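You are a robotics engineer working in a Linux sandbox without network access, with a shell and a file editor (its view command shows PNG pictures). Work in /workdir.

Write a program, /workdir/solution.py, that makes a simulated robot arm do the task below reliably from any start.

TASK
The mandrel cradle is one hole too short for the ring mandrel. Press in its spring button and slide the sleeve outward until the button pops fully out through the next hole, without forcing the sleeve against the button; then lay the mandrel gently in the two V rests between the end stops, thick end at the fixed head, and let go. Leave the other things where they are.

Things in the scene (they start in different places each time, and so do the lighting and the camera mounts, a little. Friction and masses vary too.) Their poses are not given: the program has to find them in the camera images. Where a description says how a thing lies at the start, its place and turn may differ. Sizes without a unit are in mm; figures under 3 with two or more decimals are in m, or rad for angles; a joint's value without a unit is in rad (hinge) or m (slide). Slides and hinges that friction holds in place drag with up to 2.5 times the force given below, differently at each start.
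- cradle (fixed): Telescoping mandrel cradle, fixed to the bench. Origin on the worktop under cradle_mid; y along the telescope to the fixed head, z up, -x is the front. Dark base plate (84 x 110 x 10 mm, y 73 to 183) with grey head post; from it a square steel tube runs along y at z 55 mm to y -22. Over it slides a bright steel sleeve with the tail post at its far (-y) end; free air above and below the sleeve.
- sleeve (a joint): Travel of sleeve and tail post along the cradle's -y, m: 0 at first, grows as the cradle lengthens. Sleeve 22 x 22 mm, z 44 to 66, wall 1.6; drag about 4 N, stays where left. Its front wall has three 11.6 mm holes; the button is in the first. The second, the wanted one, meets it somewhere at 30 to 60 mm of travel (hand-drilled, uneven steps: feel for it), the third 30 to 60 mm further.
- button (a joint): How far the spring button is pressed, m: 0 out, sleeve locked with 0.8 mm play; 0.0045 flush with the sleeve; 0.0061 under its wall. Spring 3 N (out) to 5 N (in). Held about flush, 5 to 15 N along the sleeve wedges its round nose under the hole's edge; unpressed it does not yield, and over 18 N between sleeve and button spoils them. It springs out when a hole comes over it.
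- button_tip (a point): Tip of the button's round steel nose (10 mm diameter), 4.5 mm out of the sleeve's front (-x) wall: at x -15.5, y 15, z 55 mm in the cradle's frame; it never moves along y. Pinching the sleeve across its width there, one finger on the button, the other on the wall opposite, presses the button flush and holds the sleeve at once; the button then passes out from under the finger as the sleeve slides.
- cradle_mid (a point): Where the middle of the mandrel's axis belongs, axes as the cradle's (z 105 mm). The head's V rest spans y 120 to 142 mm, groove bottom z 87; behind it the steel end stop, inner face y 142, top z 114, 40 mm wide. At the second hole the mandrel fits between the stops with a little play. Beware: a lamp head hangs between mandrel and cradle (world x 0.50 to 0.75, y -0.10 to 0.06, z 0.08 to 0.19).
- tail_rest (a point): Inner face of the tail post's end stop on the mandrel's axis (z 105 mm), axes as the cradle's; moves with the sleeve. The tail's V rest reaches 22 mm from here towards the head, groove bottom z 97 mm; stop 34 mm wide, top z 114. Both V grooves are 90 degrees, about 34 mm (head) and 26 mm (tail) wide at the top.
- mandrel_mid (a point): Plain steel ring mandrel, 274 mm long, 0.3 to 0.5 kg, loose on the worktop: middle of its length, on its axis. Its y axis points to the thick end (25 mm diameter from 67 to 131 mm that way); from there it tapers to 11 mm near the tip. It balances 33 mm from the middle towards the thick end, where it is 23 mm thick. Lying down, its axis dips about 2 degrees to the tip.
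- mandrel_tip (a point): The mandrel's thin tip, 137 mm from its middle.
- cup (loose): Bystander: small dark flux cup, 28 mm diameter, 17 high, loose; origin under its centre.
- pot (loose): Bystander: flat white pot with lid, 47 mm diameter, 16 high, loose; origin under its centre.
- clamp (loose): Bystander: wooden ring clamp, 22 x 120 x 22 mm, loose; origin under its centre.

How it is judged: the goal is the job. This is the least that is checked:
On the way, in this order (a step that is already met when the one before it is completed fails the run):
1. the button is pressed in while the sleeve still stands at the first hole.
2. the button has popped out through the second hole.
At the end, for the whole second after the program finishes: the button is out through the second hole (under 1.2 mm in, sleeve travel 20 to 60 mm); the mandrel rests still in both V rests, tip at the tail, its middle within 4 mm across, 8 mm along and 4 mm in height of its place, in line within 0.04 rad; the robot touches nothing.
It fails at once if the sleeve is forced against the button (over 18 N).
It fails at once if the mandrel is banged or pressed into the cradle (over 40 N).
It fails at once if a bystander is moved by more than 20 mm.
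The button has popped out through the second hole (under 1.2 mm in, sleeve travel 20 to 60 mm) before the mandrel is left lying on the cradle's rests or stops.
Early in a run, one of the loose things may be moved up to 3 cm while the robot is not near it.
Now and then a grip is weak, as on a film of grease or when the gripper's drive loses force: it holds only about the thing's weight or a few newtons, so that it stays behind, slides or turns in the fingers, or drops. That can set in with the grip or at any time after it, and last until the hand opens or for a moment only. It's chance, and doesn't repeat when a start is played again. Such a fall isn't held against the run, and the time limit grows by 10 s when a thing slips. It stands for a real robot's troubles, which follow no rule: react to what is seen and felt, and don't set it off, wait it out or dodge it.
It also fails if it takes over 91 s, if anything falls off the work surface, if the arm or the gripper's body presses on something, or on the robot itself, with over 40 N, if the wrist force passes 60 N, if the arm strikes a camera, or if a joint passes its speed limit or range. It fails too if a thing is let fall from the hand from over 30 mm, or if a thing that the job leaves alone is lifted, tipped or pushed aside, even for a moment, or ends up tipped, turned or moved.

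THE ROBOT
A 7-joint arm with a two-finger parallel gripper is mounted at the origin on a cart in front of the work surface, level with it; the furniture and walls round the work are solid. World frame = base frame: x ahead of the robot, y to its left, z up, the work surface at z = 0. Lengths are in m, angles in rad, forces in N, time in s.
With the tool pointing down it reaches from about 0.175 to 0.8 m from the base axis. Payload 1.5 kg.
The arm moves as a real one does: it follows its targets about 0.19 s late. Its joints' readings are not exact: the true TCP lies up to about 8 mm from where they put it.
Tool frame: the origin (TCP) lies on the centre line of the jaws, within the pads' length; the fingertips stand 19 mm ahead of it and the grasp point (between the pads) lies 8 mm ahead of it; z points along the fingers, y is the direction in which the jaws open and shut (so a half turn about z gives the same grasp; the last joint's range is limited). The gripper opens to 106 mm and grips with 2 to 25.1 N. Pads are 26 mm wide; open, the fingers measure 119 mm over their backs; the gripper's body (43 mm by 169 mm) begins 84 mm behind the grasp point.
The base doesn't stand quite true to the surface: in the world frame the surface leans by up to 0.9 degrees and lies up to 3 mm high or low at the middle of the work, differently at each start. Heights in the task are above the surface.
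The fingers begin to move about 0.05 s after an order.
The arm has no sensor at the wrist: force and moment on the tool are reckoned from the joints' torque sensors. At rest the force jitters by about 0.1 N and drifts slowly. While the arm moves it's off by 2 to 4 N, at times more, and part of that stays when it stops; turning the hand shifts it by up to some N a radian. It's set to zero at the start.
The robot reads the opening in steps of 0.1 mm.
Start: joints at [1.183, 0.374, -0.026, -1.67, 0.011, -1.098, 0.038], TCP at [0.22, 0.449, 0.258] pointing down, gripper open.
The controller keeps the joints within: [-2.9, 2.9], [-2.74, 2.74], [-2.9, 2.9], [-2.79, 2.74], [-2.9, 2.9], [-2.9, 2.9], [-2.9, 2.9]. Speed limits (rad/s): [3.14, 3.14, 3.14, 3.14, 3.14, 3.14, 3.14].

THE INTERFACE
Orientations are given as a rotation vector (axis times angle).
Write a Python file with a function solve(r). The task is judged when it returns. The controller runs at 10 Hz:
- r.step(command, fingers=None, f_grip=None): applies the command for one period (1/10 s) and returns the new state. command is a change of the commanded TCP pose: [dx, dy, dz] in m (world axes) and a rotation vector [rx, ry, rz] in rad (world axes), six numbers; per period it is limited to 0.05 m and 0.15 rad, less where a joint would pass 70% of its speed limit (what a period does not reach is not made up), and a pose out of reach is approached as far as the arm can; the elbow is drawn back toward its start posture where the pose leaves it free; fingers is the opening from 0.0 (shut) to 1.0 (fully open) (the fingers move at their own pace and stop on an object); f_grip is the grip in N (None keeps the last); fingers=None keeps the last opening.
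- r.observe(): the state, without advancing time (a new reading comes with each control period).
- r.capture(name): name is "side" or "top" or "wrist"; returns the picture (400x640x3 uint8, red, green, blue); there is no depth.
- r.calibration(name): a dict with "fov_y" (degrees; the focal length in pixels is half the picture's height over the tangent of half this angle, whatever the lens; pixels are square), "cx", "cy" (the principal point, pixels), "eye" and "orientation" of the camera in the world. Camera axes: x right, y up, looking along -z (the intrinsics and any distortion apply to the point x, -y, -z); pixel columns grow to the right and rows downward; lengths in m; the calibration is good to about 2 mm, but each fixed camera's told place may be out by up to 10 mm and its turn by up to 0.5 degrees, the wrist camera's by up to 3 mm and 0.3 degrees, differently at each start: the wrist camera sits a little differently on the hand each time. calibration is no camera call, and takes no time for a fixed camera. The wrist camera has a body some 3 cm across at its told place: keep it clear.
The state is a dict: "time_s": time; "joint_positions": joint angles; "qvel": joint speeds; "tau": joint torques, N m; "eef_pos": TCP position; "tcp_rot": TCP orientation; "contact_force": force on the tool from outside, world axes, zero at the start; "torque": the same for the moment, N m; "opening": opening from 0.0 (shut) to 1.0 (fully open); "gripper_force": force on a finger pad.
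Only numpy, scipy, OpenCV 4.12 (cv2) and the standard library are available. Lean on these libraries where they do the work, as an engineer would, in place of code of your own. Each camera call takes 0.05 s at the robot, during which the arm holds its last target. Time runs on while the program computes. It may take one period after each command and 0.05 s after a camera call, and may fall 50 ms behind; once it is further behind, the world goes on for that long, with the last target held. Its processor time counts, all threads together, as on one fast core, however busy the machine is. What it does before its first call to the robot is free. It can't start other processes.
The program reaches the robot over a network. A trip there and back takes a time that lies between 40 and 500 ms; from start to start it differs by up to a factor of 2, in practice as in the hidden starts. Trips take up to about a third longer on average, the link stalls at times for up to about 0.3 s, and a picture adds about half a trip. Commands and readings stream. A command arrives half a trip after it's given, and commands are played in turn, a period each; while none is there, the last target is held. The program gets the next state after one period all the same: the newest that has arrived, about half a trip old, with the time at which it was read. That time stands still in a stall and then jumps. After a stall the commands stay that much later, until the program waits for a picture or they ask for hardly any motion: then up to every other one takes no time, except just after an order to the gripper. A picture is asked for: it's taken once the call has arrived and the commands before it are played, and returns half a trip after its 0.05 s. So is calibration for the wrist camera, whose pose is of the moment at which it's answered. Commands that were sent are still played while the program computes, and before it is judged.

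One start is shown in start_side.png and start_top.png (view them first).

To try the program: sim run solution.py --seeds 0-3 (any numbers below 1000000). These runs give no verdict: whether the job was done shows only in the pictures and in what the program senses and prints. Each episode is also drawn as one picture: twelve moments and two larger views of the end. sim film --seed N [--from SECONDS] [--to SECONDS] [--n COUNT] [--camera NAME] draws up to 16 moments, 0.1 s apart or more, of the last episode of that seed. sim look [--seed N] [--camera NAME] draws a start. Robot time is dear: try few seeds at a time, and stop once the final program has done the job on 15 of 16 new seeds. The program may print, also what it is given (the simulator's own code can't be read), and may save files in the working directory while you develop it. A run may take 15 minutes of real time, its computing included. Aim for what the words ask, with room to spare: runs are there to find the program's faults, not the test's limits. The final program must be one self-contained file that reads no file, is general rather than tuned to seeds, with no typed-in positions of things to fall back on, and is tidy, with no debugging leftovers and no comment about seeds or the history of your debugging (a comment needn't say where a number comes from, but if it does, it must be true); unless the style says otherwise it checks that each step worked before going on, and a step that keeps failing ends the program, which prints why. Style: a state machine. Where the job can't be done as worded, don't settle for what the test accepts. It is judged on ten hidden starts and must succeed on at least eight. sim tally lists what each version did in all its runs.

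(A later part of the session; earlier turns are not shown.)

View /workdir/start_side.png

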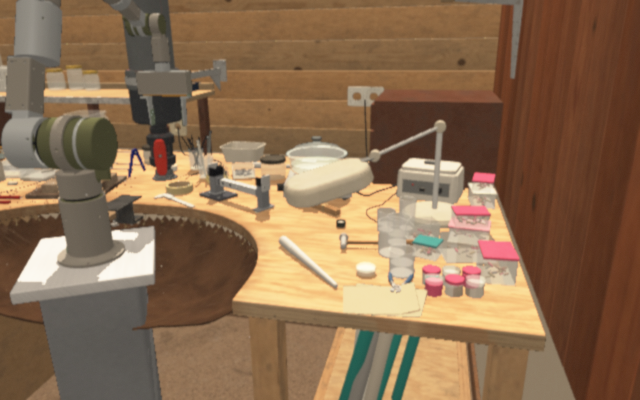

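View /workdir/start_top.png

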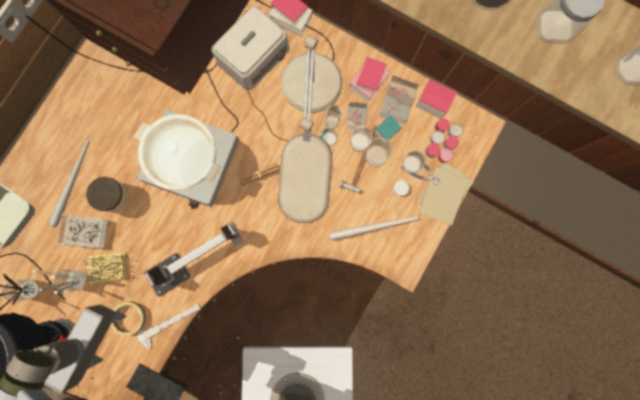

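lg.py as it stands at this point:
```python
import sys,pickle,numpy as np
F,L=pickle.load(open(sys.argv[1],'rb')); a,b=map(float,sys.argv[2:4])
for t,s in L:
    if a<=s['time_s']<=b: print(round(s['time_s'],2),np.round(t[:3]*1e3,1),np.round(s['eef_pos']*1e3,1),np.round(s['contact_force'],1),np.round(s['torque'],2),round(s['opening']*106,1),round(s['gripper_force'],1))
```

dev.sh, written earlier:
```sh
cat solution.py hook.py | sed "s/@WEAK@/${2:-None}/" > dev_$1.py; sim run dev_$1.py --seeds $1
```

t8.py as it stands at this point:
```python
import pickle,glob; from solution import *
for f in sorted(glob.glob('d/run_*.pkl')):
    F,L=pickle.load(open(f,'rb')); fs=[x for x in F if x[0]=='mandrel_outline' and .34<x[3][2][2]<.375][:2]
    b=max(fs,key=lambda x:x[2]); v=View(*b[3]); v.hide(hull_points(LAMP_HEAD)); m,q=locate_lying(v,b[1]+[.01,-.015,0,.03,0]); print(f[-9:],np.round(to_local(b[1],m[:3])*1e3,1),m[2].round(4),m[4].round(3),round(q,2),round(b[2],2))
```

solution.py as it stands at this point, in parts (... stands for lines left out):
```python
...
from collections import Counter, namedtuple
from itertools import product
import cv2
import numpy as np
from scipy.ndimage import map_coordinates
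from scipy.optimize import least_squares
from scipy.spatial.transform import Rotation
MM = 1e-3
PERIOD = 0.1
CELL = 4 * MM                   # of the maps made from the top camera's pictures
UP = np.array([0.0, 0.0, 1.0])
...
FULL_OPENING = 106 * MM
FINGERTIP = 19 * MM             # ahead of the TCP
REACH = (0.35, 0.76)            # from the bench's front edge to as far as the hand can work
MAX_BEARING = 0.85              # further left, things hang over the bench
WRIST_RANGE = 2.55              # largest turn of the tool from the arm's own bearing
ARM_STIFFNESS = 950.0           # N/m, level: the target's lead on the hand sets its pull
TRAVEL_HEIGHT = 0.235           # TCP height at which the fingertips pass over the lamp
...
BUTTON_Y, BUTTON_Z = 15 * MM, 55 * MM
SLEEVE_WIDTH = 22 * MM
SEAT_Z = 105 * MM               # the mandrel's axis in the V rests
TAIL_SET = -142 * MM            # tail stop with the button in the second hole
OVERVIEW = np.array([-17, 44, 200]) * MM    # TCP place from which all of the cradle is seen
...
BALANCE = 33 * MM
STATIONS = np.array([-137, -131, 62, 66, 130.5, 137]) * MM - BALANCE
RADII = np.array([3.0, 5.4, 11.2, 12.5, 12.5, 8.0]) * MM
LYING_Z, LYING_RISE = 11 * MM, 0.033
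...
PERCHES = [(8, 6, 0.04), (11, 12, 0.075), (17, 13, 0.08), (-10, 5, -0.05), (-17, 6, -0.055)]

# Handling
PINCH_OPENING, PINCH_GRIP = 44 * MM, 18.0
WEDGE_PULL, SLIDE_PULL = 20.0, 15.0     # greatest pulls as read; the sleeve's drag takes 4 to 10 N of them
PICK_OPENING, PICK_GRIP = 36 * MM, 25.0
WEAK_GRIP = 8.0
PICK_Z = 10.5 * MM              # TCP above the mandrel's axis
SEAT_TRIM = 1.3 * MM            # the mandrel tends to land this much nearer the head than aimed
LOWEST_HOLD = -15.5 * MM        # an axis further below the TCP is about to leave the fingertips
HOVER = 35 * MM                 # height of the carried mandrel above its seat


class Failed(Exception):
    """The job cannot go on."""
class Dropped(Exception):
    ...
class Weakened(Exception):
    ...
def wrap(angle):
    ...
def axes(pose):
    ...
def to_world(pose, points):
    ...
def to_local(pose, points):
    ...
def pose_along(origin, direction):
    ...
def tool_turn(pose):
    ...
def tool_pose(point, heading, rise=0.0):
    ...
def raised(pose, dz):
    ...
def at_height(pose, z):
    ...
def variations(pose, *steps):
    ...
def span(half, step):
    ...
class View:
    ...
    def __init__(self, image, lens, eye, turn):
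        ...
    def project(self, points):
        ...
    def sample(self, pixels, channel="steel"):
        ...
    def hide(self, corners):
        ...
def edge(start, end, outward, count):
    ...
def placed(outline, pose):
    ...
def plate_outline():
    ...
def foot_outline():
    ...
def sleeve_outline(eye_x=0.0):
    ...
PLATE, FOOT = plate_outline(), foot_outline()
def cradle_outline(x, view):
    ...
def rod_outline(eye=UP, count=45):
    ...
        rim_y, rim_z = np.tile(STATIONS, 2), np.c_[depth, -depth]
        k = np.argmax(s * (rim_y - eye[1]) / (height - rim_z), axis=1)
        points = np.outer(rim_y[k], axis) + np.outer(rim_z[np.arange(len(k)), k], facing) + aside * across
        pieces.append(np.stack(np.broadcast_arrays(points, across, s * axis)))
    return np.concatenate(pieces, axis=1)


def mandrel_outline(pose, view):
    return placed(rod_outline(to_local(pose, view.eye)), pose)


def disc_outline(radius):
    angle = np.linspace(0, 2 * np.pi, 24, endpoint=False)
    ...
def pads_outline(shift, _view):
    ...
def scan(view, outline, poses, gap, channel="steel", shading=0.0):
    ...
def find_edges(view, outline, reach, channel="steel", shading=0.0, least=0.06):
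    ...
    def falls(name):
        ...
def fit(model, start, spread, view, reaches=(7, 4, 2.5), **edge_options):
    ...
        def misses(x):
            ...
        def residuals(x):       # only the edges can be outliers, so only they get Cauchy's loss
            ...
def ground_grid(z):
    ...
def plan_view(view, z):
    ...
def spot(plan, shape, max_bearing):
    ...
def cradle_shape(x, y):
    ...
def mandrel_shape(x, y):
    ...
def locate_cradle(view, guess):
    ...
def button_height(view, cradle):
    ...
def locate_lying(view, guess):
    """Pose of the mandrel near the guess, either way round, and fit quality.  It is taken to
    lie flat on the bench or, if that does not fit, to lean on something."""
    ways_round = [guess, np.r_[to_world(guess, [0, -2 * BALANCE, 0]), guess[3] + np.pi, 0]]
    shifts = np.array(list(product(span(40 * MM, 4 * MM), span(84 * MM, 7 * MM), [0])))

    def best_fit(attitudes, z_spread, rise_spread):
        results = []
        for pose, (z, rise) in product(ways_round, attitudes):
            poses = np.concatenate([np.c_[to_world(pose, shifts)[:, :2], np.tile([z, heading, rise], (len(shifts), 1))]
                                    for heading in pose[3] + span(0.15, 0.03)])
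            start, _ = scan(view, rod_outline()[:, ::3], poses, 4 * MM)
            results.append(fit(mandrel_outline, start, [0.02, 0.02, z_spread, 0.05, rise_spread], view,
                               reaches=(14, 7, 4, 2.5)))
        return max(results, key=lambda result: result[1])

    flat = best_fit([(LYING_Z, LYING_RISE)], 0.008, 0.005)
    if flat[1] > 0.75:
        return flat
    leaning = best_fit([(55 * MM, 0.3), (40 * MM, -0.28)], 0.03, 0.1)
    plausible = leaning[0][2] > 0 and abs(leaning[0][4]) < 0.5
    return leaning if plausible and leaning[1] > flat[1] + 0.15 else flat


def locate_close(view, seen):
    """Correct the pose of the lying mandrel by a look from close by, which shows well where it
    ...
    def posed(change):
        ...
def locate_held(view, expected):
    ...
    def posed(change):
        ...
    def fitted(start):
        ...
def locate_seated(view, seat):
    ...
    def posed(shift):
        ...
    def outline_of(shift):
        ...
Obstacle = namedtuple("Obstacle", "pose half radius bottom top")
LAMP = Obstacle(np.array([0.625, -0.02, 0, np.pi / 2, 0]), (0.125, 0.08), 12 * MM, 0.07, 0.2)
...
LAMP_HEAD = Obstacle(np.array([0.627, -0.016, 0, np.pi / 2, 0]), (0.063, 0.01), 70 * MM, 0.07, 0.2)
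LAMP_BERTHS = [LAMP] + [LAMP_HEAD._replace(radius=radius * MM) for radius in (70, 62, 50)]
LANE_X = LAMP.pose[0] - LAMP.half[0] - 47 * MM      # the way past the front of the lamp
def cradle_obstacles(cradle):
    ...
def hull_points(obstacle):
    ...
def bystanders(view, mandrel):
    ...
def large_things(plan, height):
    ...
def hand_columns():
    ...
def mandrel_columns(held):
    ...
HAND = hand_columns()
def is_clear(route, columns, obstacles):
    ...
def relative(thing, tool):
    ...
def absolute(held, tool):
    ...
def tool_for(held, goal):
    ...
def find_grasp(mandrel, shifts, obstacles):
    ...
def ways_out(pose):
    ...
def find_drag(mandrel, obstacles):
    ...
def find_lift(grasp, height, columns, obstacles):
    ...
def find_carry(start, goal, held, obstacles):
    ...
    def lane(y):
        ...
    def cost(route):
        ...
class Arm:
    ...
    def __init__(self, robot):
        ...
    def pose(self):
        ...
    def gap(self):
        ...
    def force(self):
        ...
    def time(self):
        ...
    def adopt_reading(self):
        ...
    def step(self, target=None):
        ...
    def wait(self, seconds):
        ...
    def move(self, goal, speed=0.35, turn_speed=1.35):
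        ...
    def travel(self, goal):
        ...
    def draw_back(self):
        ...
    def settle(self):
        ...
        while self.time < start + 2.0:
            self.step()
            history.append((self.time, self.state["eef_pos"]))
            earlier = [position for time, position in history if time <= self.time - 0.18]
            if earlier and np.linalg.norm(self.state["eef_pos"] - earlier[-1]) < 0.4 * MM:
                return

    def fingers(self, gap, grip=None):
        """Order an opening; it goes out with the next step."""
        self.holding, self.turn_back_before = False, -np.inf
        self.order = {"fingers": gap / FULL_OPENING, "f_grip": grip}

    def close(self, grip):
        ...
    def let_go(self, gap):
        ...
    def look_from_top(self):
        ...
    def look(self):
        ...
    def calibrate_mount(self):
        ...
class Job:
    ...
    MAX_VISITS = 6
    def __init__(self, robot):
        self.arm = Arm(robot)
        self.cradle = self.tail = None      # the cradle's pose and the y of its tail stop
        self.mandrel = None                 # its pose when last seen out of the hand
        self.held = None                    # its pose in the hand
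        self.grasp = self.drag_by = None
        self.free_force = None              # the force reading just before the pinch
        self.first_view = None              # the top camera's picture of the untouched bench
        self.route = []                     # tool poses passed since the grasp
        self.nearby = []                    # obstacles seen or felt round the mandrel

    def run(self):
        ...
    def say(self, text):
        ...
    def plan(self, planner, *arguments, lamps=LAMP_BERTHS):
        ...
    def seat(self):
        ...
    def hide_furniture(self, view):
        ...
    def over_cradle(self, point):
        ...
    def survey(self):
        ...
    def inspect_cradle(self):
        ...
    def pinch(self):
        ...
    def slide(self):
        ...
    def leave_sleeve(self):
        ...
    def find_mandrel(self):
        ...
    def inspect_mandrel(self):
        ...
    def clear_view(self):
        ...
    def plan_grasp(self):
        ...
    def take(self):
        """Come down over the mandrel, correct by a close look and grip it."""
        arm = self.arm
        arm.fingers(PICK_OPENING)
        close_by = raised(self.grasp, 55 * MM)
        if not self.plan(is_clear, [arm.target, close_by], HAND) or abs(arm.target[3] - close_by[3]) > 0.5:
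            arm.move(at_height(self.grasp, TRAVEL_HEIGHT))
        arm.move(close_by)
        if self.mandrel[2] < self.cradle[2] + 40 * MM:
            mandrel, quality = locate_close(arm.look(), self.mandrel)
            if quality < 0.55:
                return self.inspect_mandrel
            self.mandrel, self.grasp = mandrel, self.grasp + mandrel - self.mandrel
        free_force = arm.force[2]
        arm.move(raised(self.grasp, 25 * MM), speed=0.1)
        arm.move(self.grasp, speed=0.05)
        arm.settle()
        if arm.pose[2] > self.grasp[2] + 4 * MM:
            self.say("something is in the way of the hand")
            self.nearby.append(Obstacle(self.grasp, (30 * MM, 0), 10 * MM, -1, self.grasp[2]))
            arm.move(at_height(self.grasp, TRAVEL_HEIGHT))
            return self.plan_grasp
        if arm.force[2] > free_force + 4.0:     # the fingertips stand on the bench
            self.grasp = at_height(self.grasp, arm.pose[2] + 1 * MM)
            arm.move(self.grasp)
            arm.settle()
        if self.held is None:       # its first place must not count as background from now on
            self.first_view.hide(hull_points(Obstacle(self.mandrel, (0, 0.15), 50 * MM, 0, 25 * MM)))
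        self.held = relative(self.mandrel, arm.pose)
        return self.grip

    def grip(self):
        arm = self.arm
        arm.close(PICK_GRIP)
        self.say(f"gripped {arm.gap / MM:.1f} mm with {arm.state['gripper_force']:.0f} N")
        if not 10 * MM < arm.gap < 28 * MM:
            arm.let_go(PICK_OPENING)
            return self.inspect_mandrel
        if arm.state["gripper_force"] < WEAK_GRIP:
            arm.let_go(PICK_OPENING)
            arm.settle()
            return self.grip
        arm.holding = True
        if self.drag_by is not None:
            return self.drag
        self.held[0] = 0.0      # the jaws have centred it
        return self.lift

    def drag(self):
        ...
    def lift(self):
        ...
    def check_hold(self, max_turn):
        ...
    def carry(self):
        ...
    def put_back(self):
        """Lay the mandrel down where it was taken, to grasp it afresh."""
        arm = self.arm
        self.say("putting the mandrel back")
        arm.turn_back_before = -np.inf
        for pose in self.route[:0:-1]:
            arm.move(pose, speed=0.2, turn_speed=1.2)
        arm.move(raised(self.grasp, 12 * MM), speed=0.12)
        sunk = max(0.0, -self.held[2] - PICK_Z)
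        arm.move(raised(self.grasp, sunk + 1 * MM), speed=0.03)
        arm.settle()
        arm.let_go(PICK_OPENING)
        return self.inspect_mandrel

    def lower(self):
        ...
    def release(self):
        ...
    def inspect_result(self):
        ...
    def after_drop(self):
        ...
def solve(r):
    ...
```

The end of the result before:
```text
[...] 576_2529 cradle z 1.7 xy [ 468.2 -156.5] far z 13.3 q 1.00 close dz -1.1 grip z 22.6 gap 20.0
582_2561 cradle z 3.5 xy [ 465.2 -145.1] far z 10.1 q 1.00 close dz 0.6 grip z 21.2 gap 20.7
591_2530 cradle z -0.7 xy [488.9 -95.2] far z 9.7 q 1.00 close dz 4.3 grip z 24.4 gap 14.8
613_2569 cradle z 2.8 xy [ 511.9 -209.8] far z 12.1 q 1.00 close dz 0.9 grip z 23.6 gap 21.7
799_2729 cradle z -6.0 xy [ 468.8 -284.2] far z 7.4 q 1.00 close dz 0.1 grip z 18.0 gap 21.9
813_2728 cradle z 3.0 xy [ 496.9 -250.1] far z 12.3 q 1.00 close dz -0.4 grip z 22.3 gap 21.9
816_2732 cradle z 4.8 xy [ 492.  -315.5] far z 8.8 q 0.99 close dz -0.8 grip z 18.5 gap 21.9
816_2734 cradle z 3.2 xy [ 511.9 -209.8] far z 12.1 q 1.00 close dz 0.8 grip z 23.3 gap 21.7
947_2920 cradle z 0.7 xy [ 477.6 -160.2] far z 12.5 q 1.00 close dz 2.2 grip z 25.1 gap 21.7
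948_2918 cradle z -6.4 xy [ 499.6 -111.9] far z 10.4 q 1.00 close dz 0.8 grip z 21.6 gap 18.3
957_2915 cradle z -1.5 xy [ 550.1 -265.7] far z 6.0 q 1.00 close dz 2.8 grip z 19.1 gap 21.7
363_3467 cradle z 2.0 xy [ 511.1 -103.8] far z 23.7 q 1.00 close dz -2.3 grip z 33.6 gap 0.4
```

```bash
cd /workdir && cp solution.py sol_v_prev.py && python3 - <<'E'
exec(open('ed.py').read())
rep('''    flat = best_fit([(LYING_Z, LYING_RISE)], 0.008, 0.005)
''','''    flat = best_fit([(LYING_Z, LYING_RISE)], 0.008, 0.005)
    ends = view.project(to_world(flat[0], np.outer(STATIONS[[0, -1]], [0, 1.03, 0])))
    if np.isnan(view.sample(ends)).any():       # only its whole length tells how far off it is
        flat = best_fit([(LYING_Z, LYING_RISE)], 0.0001, 0.001)
''')
rep('''        if self.mandrel[2] < self.cradle[2] + 40 * MM:
            mandrel, quality = locate_close''','''        on_bench = self.mandrel[2] < self.cradle[2] + 40 * MM
        if on_bench:
            mandrel, quality = locate_close''')
rep('''        free_force = arm.force[2]
        arm.move(raised(self.grasp, 25 * MM), speed=0.1)''','''        touching = arm.force[2] + 4.0
        arm.move(raised(self.grasp, 25 * MM), speed=0.1)''')
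rep('''        if arm.force[2] > free_force + 4.0:     # the fingertips stand on the bench
            self.grasp = at_height(self.grasp, arm.pose[2] + 1 * MM)
''','''        if on_bench and (self.drag_by is not None or self.missed):      # a thin part must be gripped low
            self.grasp = arm.feel_down(touching, 12 * MM)
        if on_bench and arm.force[2] > touching:        # the fingertips stand on the bench
            self.mandrel = at_height(self.mandrel, arm.pose[2] - FINGERTIP + LYING_Z)
            self.grasp = at_height(self.grasp, arm.pose[2] + 1.5 * MM)
''')
rep('''        if not 10 * MM < arm.gap < 28 * MM:
            arm.let_go(PICK_OPENING)''','''        self.missed = not 10 * MM < arm.gap < 28 * MM
        if self.missed:
            arm.let_go(PICK_OPENING)''')
rep('''        self.grasp = self.drag_by = None
''','''        self.grasp = self.drag_by = None
        self.missed = False                 # whether the last grip missed the mandrel
''')
rep('''    def fingers(self, gap, grip=None):''','''    def feel_down(self, force, depth):
        """Creep down until the upward force is read or the depth is reached; returns the target."""
        floor = self.target[2] - depth
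        while self.force[2] < force and self.target[2] > floor:
            self.step(raised(self.target, -0.22 * MM))
        self.settle()
        return self.target

    def fingers(self, gap, grip=None):''')
save()
E
python3 - <<'E'
import glob,pickle,numpy as np
from solution import *
np.set_printoptions(suppress=True,precision=1,linewidth=150)
for n in sorted(glob.glob('d/run_*.pkl'))[-60:]:
    try: F,L=pickle.load(open(n,'rb'))
    except Exception as e: continue
    m=[f for f in F if f[0]=='mandrel_outline']
    if not m: continue
    t0=m[0][5]; b=max([f for f in m if f[5]==t0],key=lambda f:f[2])
    c=[f for f in F if f[0]=='<lambda>' and f[5]>t0 and len(f[1])==4]
    if not c: continue
    v=View(*b[3]); v.hide(hull_points(LAMP_HEAD))
    p,q=locate_lying(v,at_height(b[1],LYING_Z)); p2,q2=locate_close(View(*c[0][3]),p)
    print(n[-12:-4],'old',b[1][:3]*1e3,'%.2f'%b[2],'new',p[:3]*1e3,'%.2f'%q,'close',p2[:3]*1e3,'%.2f'%q2)
E
bash dev.sh 211 | tail -22; f=$(ls -t d/run_*.pkl | head -1); python3 lg.py $f 24 32
```

```text
999_2095 old [537.2 -71.   12.5] 1.00 new [537.3 -70.9  11. ] 1.00 close [536.8 -72.7  11.5] 1.00
046_2119 old [ 492.  -315.1    7.9] 0.98 new [ 492.1 -315.4    7.3] 1.00 close [ 490.9 -317.1    6.7] 1.00
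047_2120 old [ 497.  -250.1   11.5] 1.00 new [ 497.  -250.1   10.9] 1.00 close [ 495.2 -251.1   10.5] 1.00
049_2124 old [ 532.3 -203.9    9.9] 1.00 new [ 532.3 -203.9    8.1] 1.00 close [ 531.4 -205.1    7.9] 1.00
059_2121 old [446.7 -99.7   8.9] 1.00 new [446.8 -99.7   7.3] 1.00 close [446.5 -97.    8.5] 1.00
285_2292 old [ 554.  -227.    10.6] 0.99 new [ 553.9 -227.     9.3] 1.00 close [ 552.3 -228.6   10.6] 0.99
313_2291 old [ 509.9 -211.4    7.3] 0.97 new [ 509.9 -211.5    6.8] 1.00 close [ 508.2 -213.     7.5] 1.00
364_2287 old [ 537.1 -289.8    2.5] 0.94 new [ 539.  -294.4    7.9] 1.00 close [ 538.1 -295.7    7.8] 1.00
522_2503 old [ 539.  -294.4    9.1] 1.00 new [ 539.  -294.4    9.1] 1.00 close [ 538.3 -295.7    9.4] 0.99
570_2533 old [ 522.7 -321.2    4.6] 0.81 new [ 522.7 -321.2    4.5] 0.82 close [ 521.9 -323.1    5.9] 0.81
576_2529 old [ 468.2 -156.5   13.3] 1.00 new [ 469.2 -158.2    7.1] 1.00 close [ 468.4 -158.8    8.4] 1.00
582_2561 old [ 465.2 -145.1   10.1] 1.00 new [ 465.3 -145.2   10.1] 1.00 close [ 464.3 -145.3   10.8] 1.00
591_2530 old [488.9 -95.2   9.7] 1.00 new [488.9 -95.3   9.8] 1.00 close [488.3 -96.4  12. ] 1.00
613_2569 old [ 511.9 -209.8   12.1] 1.00 new [ 511.9 -209.8   12.1] 1.00 close [ 510.5 -211.    13. ] 1.00
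799_2729 old [ 468.8 -284.2    7.4] 1.00 new [ 468.8 -284.2    7.4] 1.00 close [ 467.4 -285.6    7.6] 1.00
813_2728 old [ 496.9 -250.1   12.3] 1.00 new [ 496.9 -250.1   12.3] 1.00 close [ 495.2 -251.2   11.9] 1.00
816_2732 old [ 492.  -315.5    8.8] 0.99 new [ 492.  -315.5    8.8] 0.99 close [ 490.8 -316.9    8. ] 0.99
816_2734 old [ 511.9 -209.8   12.1] 1.00 new [ 511.9 -209.8   12.1] 1.00 close [ 510.5 -211.    12.9] 1.00
947_2920 old [ 477.6 -160.2   12.5] 1.00 new [ 477.6 -160.2   12.5] 1.00 close [ 476.1 -160.    14.7] 1.00
948_2918 old [ 499.6 -111.9   10.4] 1.00 new [ 499.5 -111.9   11. ] 1.00 close [ 498.5 -111.8   11.5] 1.00
957_2915 old [ 550.1 -265.7    6. ] 1.00 new [ 550.1 -265.7    6. ] 1.00 close [ 548.1 -267.6    8.7] 1.00
363_3467 old [ 511.1 -103.8   23.7] 1.00 new [ 512.2 -102.9   11. ] 1.00 close [ 511.2 -102.9   13.5] 1.00
seed 211: ran (61.88 s, 1.77 s of it while the program computed)
  peaks (forces smoothed over 0.04 s; joint_speed as a share of its limit): {'wrist_N': 13.98, 'joint_speed': 0.57}
  printed:
      3.1 s  cradle: tail stop at -107.5 mm, button 4.4 mm out (fit 1.00)
      6.2 s  pinched 21.9 mm with 18 N
      9.7 s  the sleeve is caught after 34.2 mm; drag 7.8 N, greatest pull 13.2 N
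     12.7 s  cradle: tail stop at -141.4 mm, button 4.1 mm out (fit 1.00)
     19.5 s  mandrel at x 0.512, y -0.103, heading 0.85 (fit 1.00)
     31.4 s  gripped 17.1 mm with 25 N
     31.4 s  drawing the mandrel out to where it can be grasped
     36.7 s  mandrel at x 0.480, y -0.181, heading 0.85 (fit 1.00)
     41.3 s  gripped 21.6 mm with 25 N
     44.3 s  in the hand it has slid 0.3 mm and turned 0.01 rad (fit 1.00)
     51.8 s  in the hand it has slid 2.8 mm and turned 0.13 rad (fit 0.95)
     57.5 s  stopped -0.6 mm above the seat, pressing 10.3 N
     60.5 s  the mandrel lies 1.0 mm across, 2.0 mm along, 0.001 rad askew (fit 0.67)
     60.5 s  done: the mandrel lies in the lengthened cradle
    /workdir/d/run_1799216517_3561.pkl
seed 211 drawn, picture: /workdir/pics/film_44_211.png
1 run
24.02 [ 465.3 -155.6   30.6] [ 465.5 -155.6   43.3] [-0.3 -0.1  1.1] [0.01 0.07 0.02] 36.0 0.0
24.11 [ 465.3 -155.6   27.5] [ 465.4 -155.5   39.8] [-0.4 -0.8  0.2] [0.01 0.03 0.08] 36.0 0.0
24.2 [ 465.3 -155.6   25.4] [ 465.3 -155.5   36. ] [-1.1 -0.9 -0.1] [-0.   -0.01  0.08] 36.0 0.0
24.28 [ 465.3 -155.6   24.4] [ 465.3 -155.5   32.6] [-0.7 -1.1  0.8] [0.01 0.09 0.08] 36.0 0.0
24.42 [ 465.3 -155.6   24.4] [ 465.2 -155.5   28.2] [-0.  -0.1  1.3] [0.   0.12 0.01] 36.0 0.0
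24.51 [ 465.3 -155.6   24.4] [ 465.2 -155.5   26.2] [-0.7 -0.3  0.7] [0.02 0.08 0.03] 36.0 0.0
24.62 [ 465.3 -155.6   24.4] [ 465.2 -155.5   24.9] [-0.6 -1.2  0.9] [0.01 0.1  0.1 ] 36.0 0.0
24.72 [ 465.3 -155.6   24.4] [ 465.3 -155.6   24.6] [-1.  -1.2  1. ] [0.02 0.07 0.12] 36.0 0.0
24.8 [ 465.3 -155.6   24.4] [ 465.3 -155.5   24.4] [-1.3 -0.8  1.3] [0.01 0.11 0.09] 36.0 0.0
24.91 [ 465.3 -155.6   24.4] [ 465.2 -155.5   24.1] [-1.4 -0.6  1.4] [0.   0.1  0.07] 36.0 0.0
25.02 [ 465.3 -155.6   24.4] [ 465.  -155.5   23.8] [-1.  -0.6  0.8] [0.01 0.07 0.05] 36.0 0.0
25.11 [ 465.3 -155.6   24.4] [ 464.9 -155.5   23.8] [-1.6 -0.5  1.1] [0.01 0.09 0.06] 36.0 0.0
25.22 [ 465.3 -155.6   24.4] [ 465.1 -155.5   24. ] [-1.5 -0.5  0.2] [0.02 0.03 0.05] 36.0 0.0
25.32 [ 465.3 -155.6   24.1] [ 465.2 -155.5   24.2] [-1.8 -0.8  0.5] [0.01 0.03 0.06] 36.0 0.0
25.41 [ 465.3 -155.6   23.9] [ 465.2 -155.5   24.2] [-1.2 -0.6  0.4] [0.02 0.06 0.05] 36.0 0.0
25.5 [ 465.3 -155.6   23.7] [ 465.3 -155.5   24.3] [-1.2 -0.4  0.8] [0.01 0.05 0.03] 36.0 0.0
25.62 [ 465.3 -155.6   23.5] [ 465.3 -155.5   24.1] [-1.9 -0.2  0.7] [0.01 0.07 0.02] 36.0 0.0
25.72 [ 465.3 -155.6   23.3] [ 465.3 -155.5   23.9] [-2.  -0.2  0.6] [0.   0.06 0.04] 36.0 0.0
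25.81 [ 465.3 -155.6   23. ] [ 465.3 -155.5   23.7] [-1.8 -0.8  1. ] [0.02 0.08 0.09] 36.0 0.0
25.9 [ 465.3 -155.6   22.8] [ 465.3 -155.5   23.6] [-2.  -0.9  1.3] [0.   0.11 0.08] 36.0 0.0
26.02 [ 465.3 -155.6   22.6] [ 465.3 -155.5   23.4] [-1.7 -0.7  1.3] [0.02 0.12 0.09] 36.0 0.0
26.09 [ 465.3 -155.6   22.4] [ 465.3 -155.5   23.2] [-1.7 -0.3  1. ] [0.01 0.09 0.04] 36.0 0.0
26.21 [ 465.3 -155.6   22.2] [ 465.4 -155.6   23. ] [-1.6 -0.2  1. ] [0.01 0.08 0.05] 36.0 0.0
26.32 [ 465.3 -155.6   21.9] [ 465.4 -155.6   22.9] [-1.7 -0.4  1.1] [0.02 0.09 0.06] 36.0 0.0
26.42 [ 465.3 -155.6   21.7] [ 465.4 -155.6   22.7] [-1.6 -0.3  0.8] [0.01 0.08 0.04] 36.0 0.0
26.51 [ 465.3 -155.6   21.5] [ 465.5 -155.6   22.6] [-1.6 -0.5  0.5] [0.01 0.04 0.04] 36.0 0.0
26.62 [ 465.3 -155.6   21.3] [ 465.5 -155.6   22.4] [-1.7 -0.7  0.4] [0.01 0.03 0.05] 36.0 0.0
26.7 [ 465.3 -155.6   21.1] [ 465.5 -155.6   22.1] [-1.4 -0.5 -0. ] [ 0.   -0.    0.07] 36.0 0.0
26.82 [ 465.3 -155.6   20.8] [ 465.4 -155.5   21.6] [-1.3 -0.6  0.2] [0.   0.   0.06] 36.0 0.0
26.91 [ 465.3 -155.6   20.6] [ 465.3 -155.5   21.4] [-1.5 -0.5  0.8] [0.01 0.07 0.06] 36.0 0.0
27.02 [ 465.3 -155.6   20.4] [ 465.3 -155.5   21.1] [-1.6 -0.6  0.3] [0.02 0.04 0.05] 36.0 0.0
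27.12 [ 465.3 -155.6   20.2] [ 465.3 -155.5   20.9] [-1.3 -0.8  1.1] [0.02 0.11 0.07] 36.0 0.0
27.22 [ 465.3 -155.6   20. ] [ 465.3 -155.5   20.6] [-1.8 -1.   1.6] [0.02 0.14 0.1 ] 36.0 0.0
27.32 [ 465.3 -155.6   19.7] [ 465.3 -155.5   20.4] [-2.2 -0.7  1.6] [0.01 0.14 0.05] 36.0 0.0
27.42 [ 465.3 -155.6   19.5] [ 465.3 -155.5   20.2] [-2.2 -0.3  1.3] [0.02 0.11 0.06] 36.0 0.0
27.52 [ 465.3 -155.6   19.3] [ 465.3 -155.5   20. ] [-1.8 -0.4  1.1] [0.02 0.09 0.03] 36.0 0.0
27.62 [ 465.3 -155.6   19.1] [ 465.3 -155.5   19.7] [-2.  -0.1  0.9] [0.02 0.07 0.02] 36.0 0.0
27.72 [ 465.3 -155.6   18.9] [ 465.3 -155.5   19.5] [-1.6 -0.   0.2] [0.01 0.01 0.  ] 36.0 0.0
27.82 [ 465.3 -155.6   18.6] [ 465.3 -155.5   19.3] [-1.1 -0.1  0.2] [0.01 0.01 0.02] 36.0 0.0
27.92 [ 465.3 -155.6   18.4] [ 465.3 -155.5   19.1] [-1.5 -0.4 -0.1] [-0.    0.    0.04] 36.0 0.0
28.02 [ 465.3 -155.6   18.2] [ 465.3 -155.5   18.9] [-1.2 -0.5  0.1] [0.01 0.   0.06] 36.0 0.0
28.12 [ 465.3 -155.6   18. ] [ 465.3 -155.5   18.6] [-1.  -0.2  0. ] [-0.   -0.01  0.01] 36.0 0.0
28.22 [ 465.3 -155.6   17.8] [ 465.3 -155.5   18.4] [-1.4 -0.2 -0.3] [ 0.01 -0.02  0.  ] 36.0 0.0
28.29 [ 465.3 -155.6   17.5] [ 465.3 -155.5   18.3] [-1.5 -0.2 -0.5] [ 0.01 -0.05  0.02] 36.0 0.0
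28.41 [ 465.3 -155.6   17.3] [ 465.3 -155.5   18. ] [-1.6 -0.4 -0.4] [-0.   -0.06  0.06] 36.0 0.0
28.5 [ 465.3 -155.6   17.1] [ 465.3 -155.5   17.8] [-1.5 -0.9 -0.6] [-0.01 -0.06  0.08] 36.0 0.0
28.62 [ 465.3 -155.6   16.9] [ 465.3 -155.5   17.5] [-1.6 -0.7 -0.3] [-0.01 -0.04  0.08] 36.0 0.0
28.71 [ 465.3 -155.6   16.7] [ 465.3 -155.5   17.3] [-1.1 -0.8 -0.2] [-0.   -0.03  0.08] 36.0 0.0
28.82 [ 465.3 -155.6   16.4] [ 465.3 -155.5   17.1] [-0.9 -0.9 -0.5] [-0.   -0.03  0.07] 36.0 0.0
28.92 [ 465.3 -155.6   16.2] [ 465.3 -155.5   16.9] [-1.2 -0.7 -0.2] [0.   0.   0.07] 36.0 0.0
29.02 [ 465.3 -155.6   16. ] [ 465.3 -155.5   16.8] [-1.5 -0.9  1.5] [0.07 0.04 0.08] 36.0 0.7
29.11 [ 465.3 -155.6   15.8] [ 465.3 -155.5   16.8] [-1.7 -0.5  3.2] [0.12 0.14 0.08] 36.0 1.5
29.22 [ 465.3 -155.6   15.6] [ 465.3 -155.5   16.8] [-2.1 -0.2  5.6] [0.26 0.22 0.09] 36.0 2.6
29.32 [ 465.3 -155.6   15.6] [ 465.3 -155.5   16.7] [-2.4  0.   7.3] [0.35 0.29 0.1 ] 36.0 3.6
29.42 [ 465.3 -155.6   15.6] [ 465.3 -155.5   16.7] [-2.5  0.2  8.3] [0.4  0.34 0.09] 36.0 4.2
29.49 [ 465.3 -155.6   15.6] [ 465.3 -155.5   16.7] [-2.8  0.3  9.2] [0.44 0.37 0.1 ] 36.0 4.6
29.62 [ 465.3 -155.6   15.6] [ 465.3 -155.5   16.7] [-2.8  0.5  9.7] [0.47 0.39 0.1 ] 36.0 4.8
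29.71 [ 465.3 -155.6   15.6] [ 465.3 -155.5   16.7] [-3.   0.5 10.1] [0.46 0.39 0.11] 36.0 5.0
29.82 [ 465.3 -155.6   15.6] [ 465.3 -155.5   16.7] [-2.9  0.3 10.6] [0.49 0.42 0.09] 36.0 5.2
29.92 [ 465.3 -155.6   16.9] [ 465.3 -155.5   16.7] [-3.   0.5 10.8] [0.52 0.43 0.09] 36.0 5.3
30.02 [ 465.3 -155.6   18.2] [ 465.3 -155.5   16.7] [-2.9  0.6 11.2] [0.52 0.45 0.1 ] 36.0 5.5
30.12 [ 465.3 -155.6   18.2] [ 465.3 -155.5   16.7] [-2.8  0.2 11.4] [0.56 0.45 0.11] 36.0 5.6
30.21 [ 465.3 -155.6   18.2] [ 465.3 -155.5   16.7] [-2.1 -0.3  6.4] [0.33 0.27 0.13] 36.0 3.2
30.32 [ 465.3 -155.6   18.2] [ 465.3 -155.5   16.8] [-1.3 -1.2  1.6] [0.06 0.06 0.16] 36.0 0.7
30.41 [ 465.3 -155.6   18.2] [ 465.1 -155.5   17. ] [-1.1 -1.2  0.6] [0.01 0.04 0.1 ] 36.0 0.0
30.52 [ 465.3 -155.6   18.2] [ 465.1 -155.5   17.4] [-1.8 -0.8  0.4] [0.   0.03 0.07] 36.0 0.0
30.62 [ 465.3 -155.6   18.2] [ 465.1 -155.5   17.7] [-2.2 -1.2  0.1] [0.   0.01 0.11] 36.0 0.0
30.72 [ 465.3 -155.6   18.2] [ 465.2 -155.5   17.9] [-2.1 -1.3  0.2] [0.01 0.03 0.13] 36.0 0.0
30.82 [ 465.3 -155.6   18.2] [ 465.3 -155.5   18.1] [-2.2 -1.1  0.5] [0.01 0.05 0.09] 36.0 0.0
30.92 [ 465.3 -155.6   18.2] [ 465.3 -155.5   18.1] [-1.8 -0.4  0.2] [0.   0.01 0.06] 36.0 0.0
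31.01 [ 465.3 -155.6   18.2] [ 465.4 -155.6   18.2] [-2.  -0.4  0.4] [0.   0.03 0.05] 36.0 0.0
31.12 [ 465.3 -155.6   18.2] [ 465.3 -155.5   18.2] [-2.3 -0.6  0.2] [0.01 0.02 0.07] 20.5 0.0
31.21 [ 465.3 -155.6   18.2] [ 465.3 -155.5   18.2] [-2.2 -0.7 -0. ] [-0.01 -0.01  0.06] 17.1 25.0
31.32 [ 465.3 -155.6   18.2] [ 465.3 -155.5   18.2] [-2.2 -0.8 -0. ] [-0.02 -0.01  0.09] 17.1 25.0
31.42 [ 465.3 -155.6   18.2] [ 465.3 -155.5   18.2] [-2.3 -0.5 -0.1] [-0.01 -0.02  0.06] 17.1 25.0
31.52 [ 464.7 -157.    18.2] [ 465.3 -155.5   18.2] [-2.2 -0.6 -0.1] [ 0.   -0.    0.06] 17.1 25.0
31.62 [ 463.5 -159.9   18.2] [ 465.3 -155.5   18.2] [-2.  -0.5 -0. ] [-0.01 -0.02  0.06] 17.1 25.0
31.73 [ 461.8 -164.2   18.2] [ 465.3 -155.5   18.2] [-1.7  0.3  0.3] [ 0.13 -0.07  0.06] 17.1 25.0
31.81 [ 459.5 -169.9   18.2] [ 465.1 -156.1   18.2] [-1.1  0.7 -0.3] [ 0.18 -0.11  0.08] 17.1 25.0
31.92 [ 456.6 -177.1   18.2] [ 463.5 -159.4   18.2] [-0.4  1.1 -0.6] [ 0.15 -0.14 -0.02] 17.1 25.0
```

```bash
cd /workdir && python3 - <<'E'
exec(open('ed.py').read())
between('''        if on_bench and (self.drag_by''','''        if self.held is None:       # its first''','''        if on_bench:        # touch tells its height better than the pictures do
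            if arm.feel_down(touching, 12 * MM):
                self.mandrel = at_height(self.mandrel, arm.pose[2] - FINGERTIP + LYING_Z)
            self.grasp = at_height(self.grasp, arm.pose[2] + 1.2 * MM)
            arm.move(self.grasp)
            arm.settle()
''')
rep('''        self.missed = not 10 * MM < arm.gap < 28 * MM
        if self.missed:
''','''        if not 10 * MM < arm.gap < 28 * MM:
''')
rep('''        self.missed = False                 # whether the last grip missed the mandrel
''','')
rep('''"""Creep down until the upward force is read or the depth is reached; returns the target."""''','''"""Creep down by at most the depth; True once the upward force is read."""''')
rep('''        self.settle()
        return self.target
''','''        return self.force[2] >= force
''')
rep('''"""Come down over the mandrel, correct by a close look and grip it."""''','''"""Come down over the mandrel, correct by a close look and feel for the bench beside it."""''')
rep('''        sunk = max(0.0, -self.held[2] - PICK_Z)
''','''        sunk = max(0.0, relative(self.mandrel, self.grasp)[2] - self.held[2])
''')
rep('SEAT_TRIM = 1.3 * MM ','SEAT_TRIM = 2.0 * MM ')
save()
E
sed -n '/def take/,/def drag/p' solution.py; sim run solution.py --seeds 300-303
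```

```text
    def take(self):
        """Come down over the mandrel, correct by a close look and feel for the bench beside it."""
        arm = self.arm
        arm.fingers(PICK_OPENING)
        close_by = raised(self.grasp, 55 * MM)
        if not self.plan(is_clear, [arm.target, close_by], HAND) or abs(arm.target[3] - close_by[3]) > 0.5:
            arm.move(at_height(self.grasp, TRAVEL_HEIGHT))
        arm.move(close_by)
        on_bench = self.mandrel[2] < self.cradle[2] + 40 * MM
        if on_bench:
            mandrel, quality = locate_close(arm.look(), self.mandrel)
            if quality < 0.55:
                return self.inspect_mandrel
            self.mandrel, self.grasp = mandrel, self.grasp + mandrel - self.mandrel
        touching = arm.force[2] + 4.0
        arm.move(raised(self.grasp, 25 * MM), speed=0.1)
        arm.move(self.grasp, speed=0.05)
        arm.settle()
        if arm.pose[2] > self.grasp[2] + 4 * MM:
            self.say("something is in the way of the hand")
            self.nearby.append(Obstacle(self.grasp, (30 * MM, 0), 10 * MM, -1, self.grasp[2]))
            arm.move(at_height(self.grasp, TRAVEL_HEIGHT))
            return self.plan_grasp
        if on_bench:        # touch tells its height better than the pictures do
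            if arm.feel_down(touching, 12 * MM):
                self.mandrel = at_height(self.mandrel, arm.pose[2] - FINGERTIP + LYING_Z)
            self.grasp = at_height(self.grasp, arm.pose[2] + 1.2 * MM)
            arm.move(self.grasp)
            arm.settle()
        if self.held is None:       # its first place must not count as background from now on
            self.first_view.hide(hull_points(Obstacle(self.mandrel, (0, 0.15), 50 * MM, 0, 25 * MM)))
        self.held = relative(self.mandrel, arm.pose)
        return self.grip

    def grip(self):
        arm = self.arm
        arm.close(PICK_GRIP)
        self.say(f"gripped {arm.gap / MM:.1f} mm with {arm.state['gripper_force']:.0f} N")
        if not 10 * MM < arm.gap < 28 * MM:
            arm.let_go(PICK_OPENING)
            return self.inspect_mandrel
        if arm.state["gripper_force"] < WEAK_GRIP:
            arm.let_go(PICK_OPENING)
            arm.settle()
            return self.grip
        arm.holding = True
        if self.drag_by is not None:
            return self.drag
        self.held[0] = 0.0      # the jaws have centred it
        return self.lift

    def drag(self):
seed 300: ran (53.21 s, 1.32 s of it while the program computed)
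  peaks (forces smoothed over 0.04 s; joint_speed as a share of its limit): {'wrist_N': 16.97, 'joint_speed': 0.54}
  printed:
      3.3 s  cradle: tail stop at -108.3 mm, button 4.1 mm out (fit 1.00)
      6.4 s  pinched 21.9 mm with 18 N
     11.5 s  the sleeve is caught after 33.8 mm; drag 9.5 N, greatest pull 16.8 N
     14.7 s  cradle: tail stop at -142.6 mm, button 4.1 mm out (fit 1.00)
     21.6 s  mandrel at x 0.490, y -0.261, heading -1.96 (fit 1.00)
     30.9 s  gripped 21.6 mm with 25 N
     34.0 s  in the hand it has slid 2.0 mm and turned 0.02 rad (fit 1.00)
     43.7 s  in the hand it has slid 1.9 mm and turned 0.02 rad (fit 0.90)
     48.8 s  stopped 0.7 mm above the seat, pressing 12.0 N
     51.8 s  the mandrel lies 0.1 mm across, 2.8 mm along, 0.000 rad askew (fit 0.74)
     51.8 s  done: the mandrel lies in the lengthened cradle
seed 301: ran (45.09 s, 1.38 s of it while the program computed)
  peaks (forces smoothed over 0.04 s; joint_speed as a share of its limit): {'wrist_N': 13.09, 'joint_speed': 0.57}
  printed:
      3.2 s  cradle: tail stop at -108.1 mm, button 4.4 mm out (fit 1.00)
      6.5 s  pinched 22.0 mm with 18 N
      9.4 s  the sleeve is caught after 33.7 mm; drag 6.5 N, greatest pull 11.8 N
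     12.3 s  cradle: tail stop at -141.3 mm, button 4.4 mm out (fit 1.00)
     17.6 s  mandrel at x 0.508, y -0.215, heading 1.40 (fit 1.00)
     25.1 s  gripped 22.0 mm with 25 N
     27.7 s  in the hand it has slid 0.2 mm and turned 0.01 rad (fit 1.00)
     34.6 s  in the hand it has slid 0.1 mm and turned 0.01 rad (fit 0.95)
     40.8 s  stopped -1.3 mm above the seat, pressing 10.4 N
     43.7 s  the mandrel lies 0.7 mm across, 1.1 mm along, 0.001 rad askew (fit 0.64)
     43.7 s  done: the mandrel lies in the lengthened cradle
seed 302: ran (40.18 s, 1.3 s of it while the program computed)
  peaks (forces smoothed over 0.04 s; joint_speed as a share of its limit): {'wrist_N': 12.95, 'joint_speed': 0.54}
  printed:
      3.2 s  cradle: tail stop at -108.3 mm, button 4.0 mm out (fit 1.00)
      6.3 s  pinched 22.0 mm with 18 N
      9.4 s  the sleeve is caught after 34.4 mm; drag 6.9 N, greatest pull 11.5 N
     12.3 s  cradle: tail stop at -143.6 mm, button 4.2 mm out (fit 1.00)
     17.2 s  mandrel at x 0.476, y -0.184, heading 1.99 (fit 1.00)
     23.6 s  gripped 21.7 mm with 25 N
     26.0 s  in the hand it has slid 1.1 mm and turned 0.02 rad (fit 1.00)
     31.0 s  in the hand it has slid 0.9 mm and turned 0.02 rad (fit 0.92)
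     35.9 s  stopped 1.0 mm above the seat, pressing 11.6 N
     38.8 s  the mandrel lies -0.2 mm across, 1.3 mm along, 0.000 rad askew (fit 0.74)
     38.8 s  done: the mandrel lies in the lengthened cradle
seed 303: ran (44.8 s, 1.32 s of it while the program computed)
  peaks (forces smoothed over 0.04 s; joint_speed as a share of its limit): {'wrist_N': 13.46, 'joint_speed': 0.54}
  printed:
      3.0 s  cradle: tail stop at -108.0 mm, button 4.2 mm out (fit 1.00)
      6.1 s  pinched 22.0 mm with 18 N
      9.5 s  the sleeve is caught after 33.7 mm; drag 7.3 N, greatest pull 11.5 N
     12.4 s  cradle: tail stop at -141.9 mm, button 4.1 mm out (fit 1.00)
     18.3 s  mandrel at x 0.508, y -0.260, heading 2.19 (fit 1.00)
     27.3 s  gripped 21.6 mm with 25 N
     29.7 s  in the hand it has slid 2.1 mm and turned 0.01 rad (fit 1.00)
     35.3 s  in the hand it has slid 0.6 mm and turned 0.00 rad (fit 0.94)
     40.4 s  stopped 0.8 mm above the seat, pressing 10.1 N
     43.5 s  the mandrel lies 1.2 mm across, 1.7 mm along, 0.001 rad askew (fit 0.81)
     43.5 s  done: the mandrel lies in the lengthened cradle
seed 300 drawn, picture: /workdir/pics/film_48_300.png
seed 301 drawn, picture: /workdir/pics/film_48_301.png
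seed 302 drawn, picture: /workdir/pics/film_48_302.png
seed 303 drawn, picture: /workdir/pics/film_48_303.png
4 run
```

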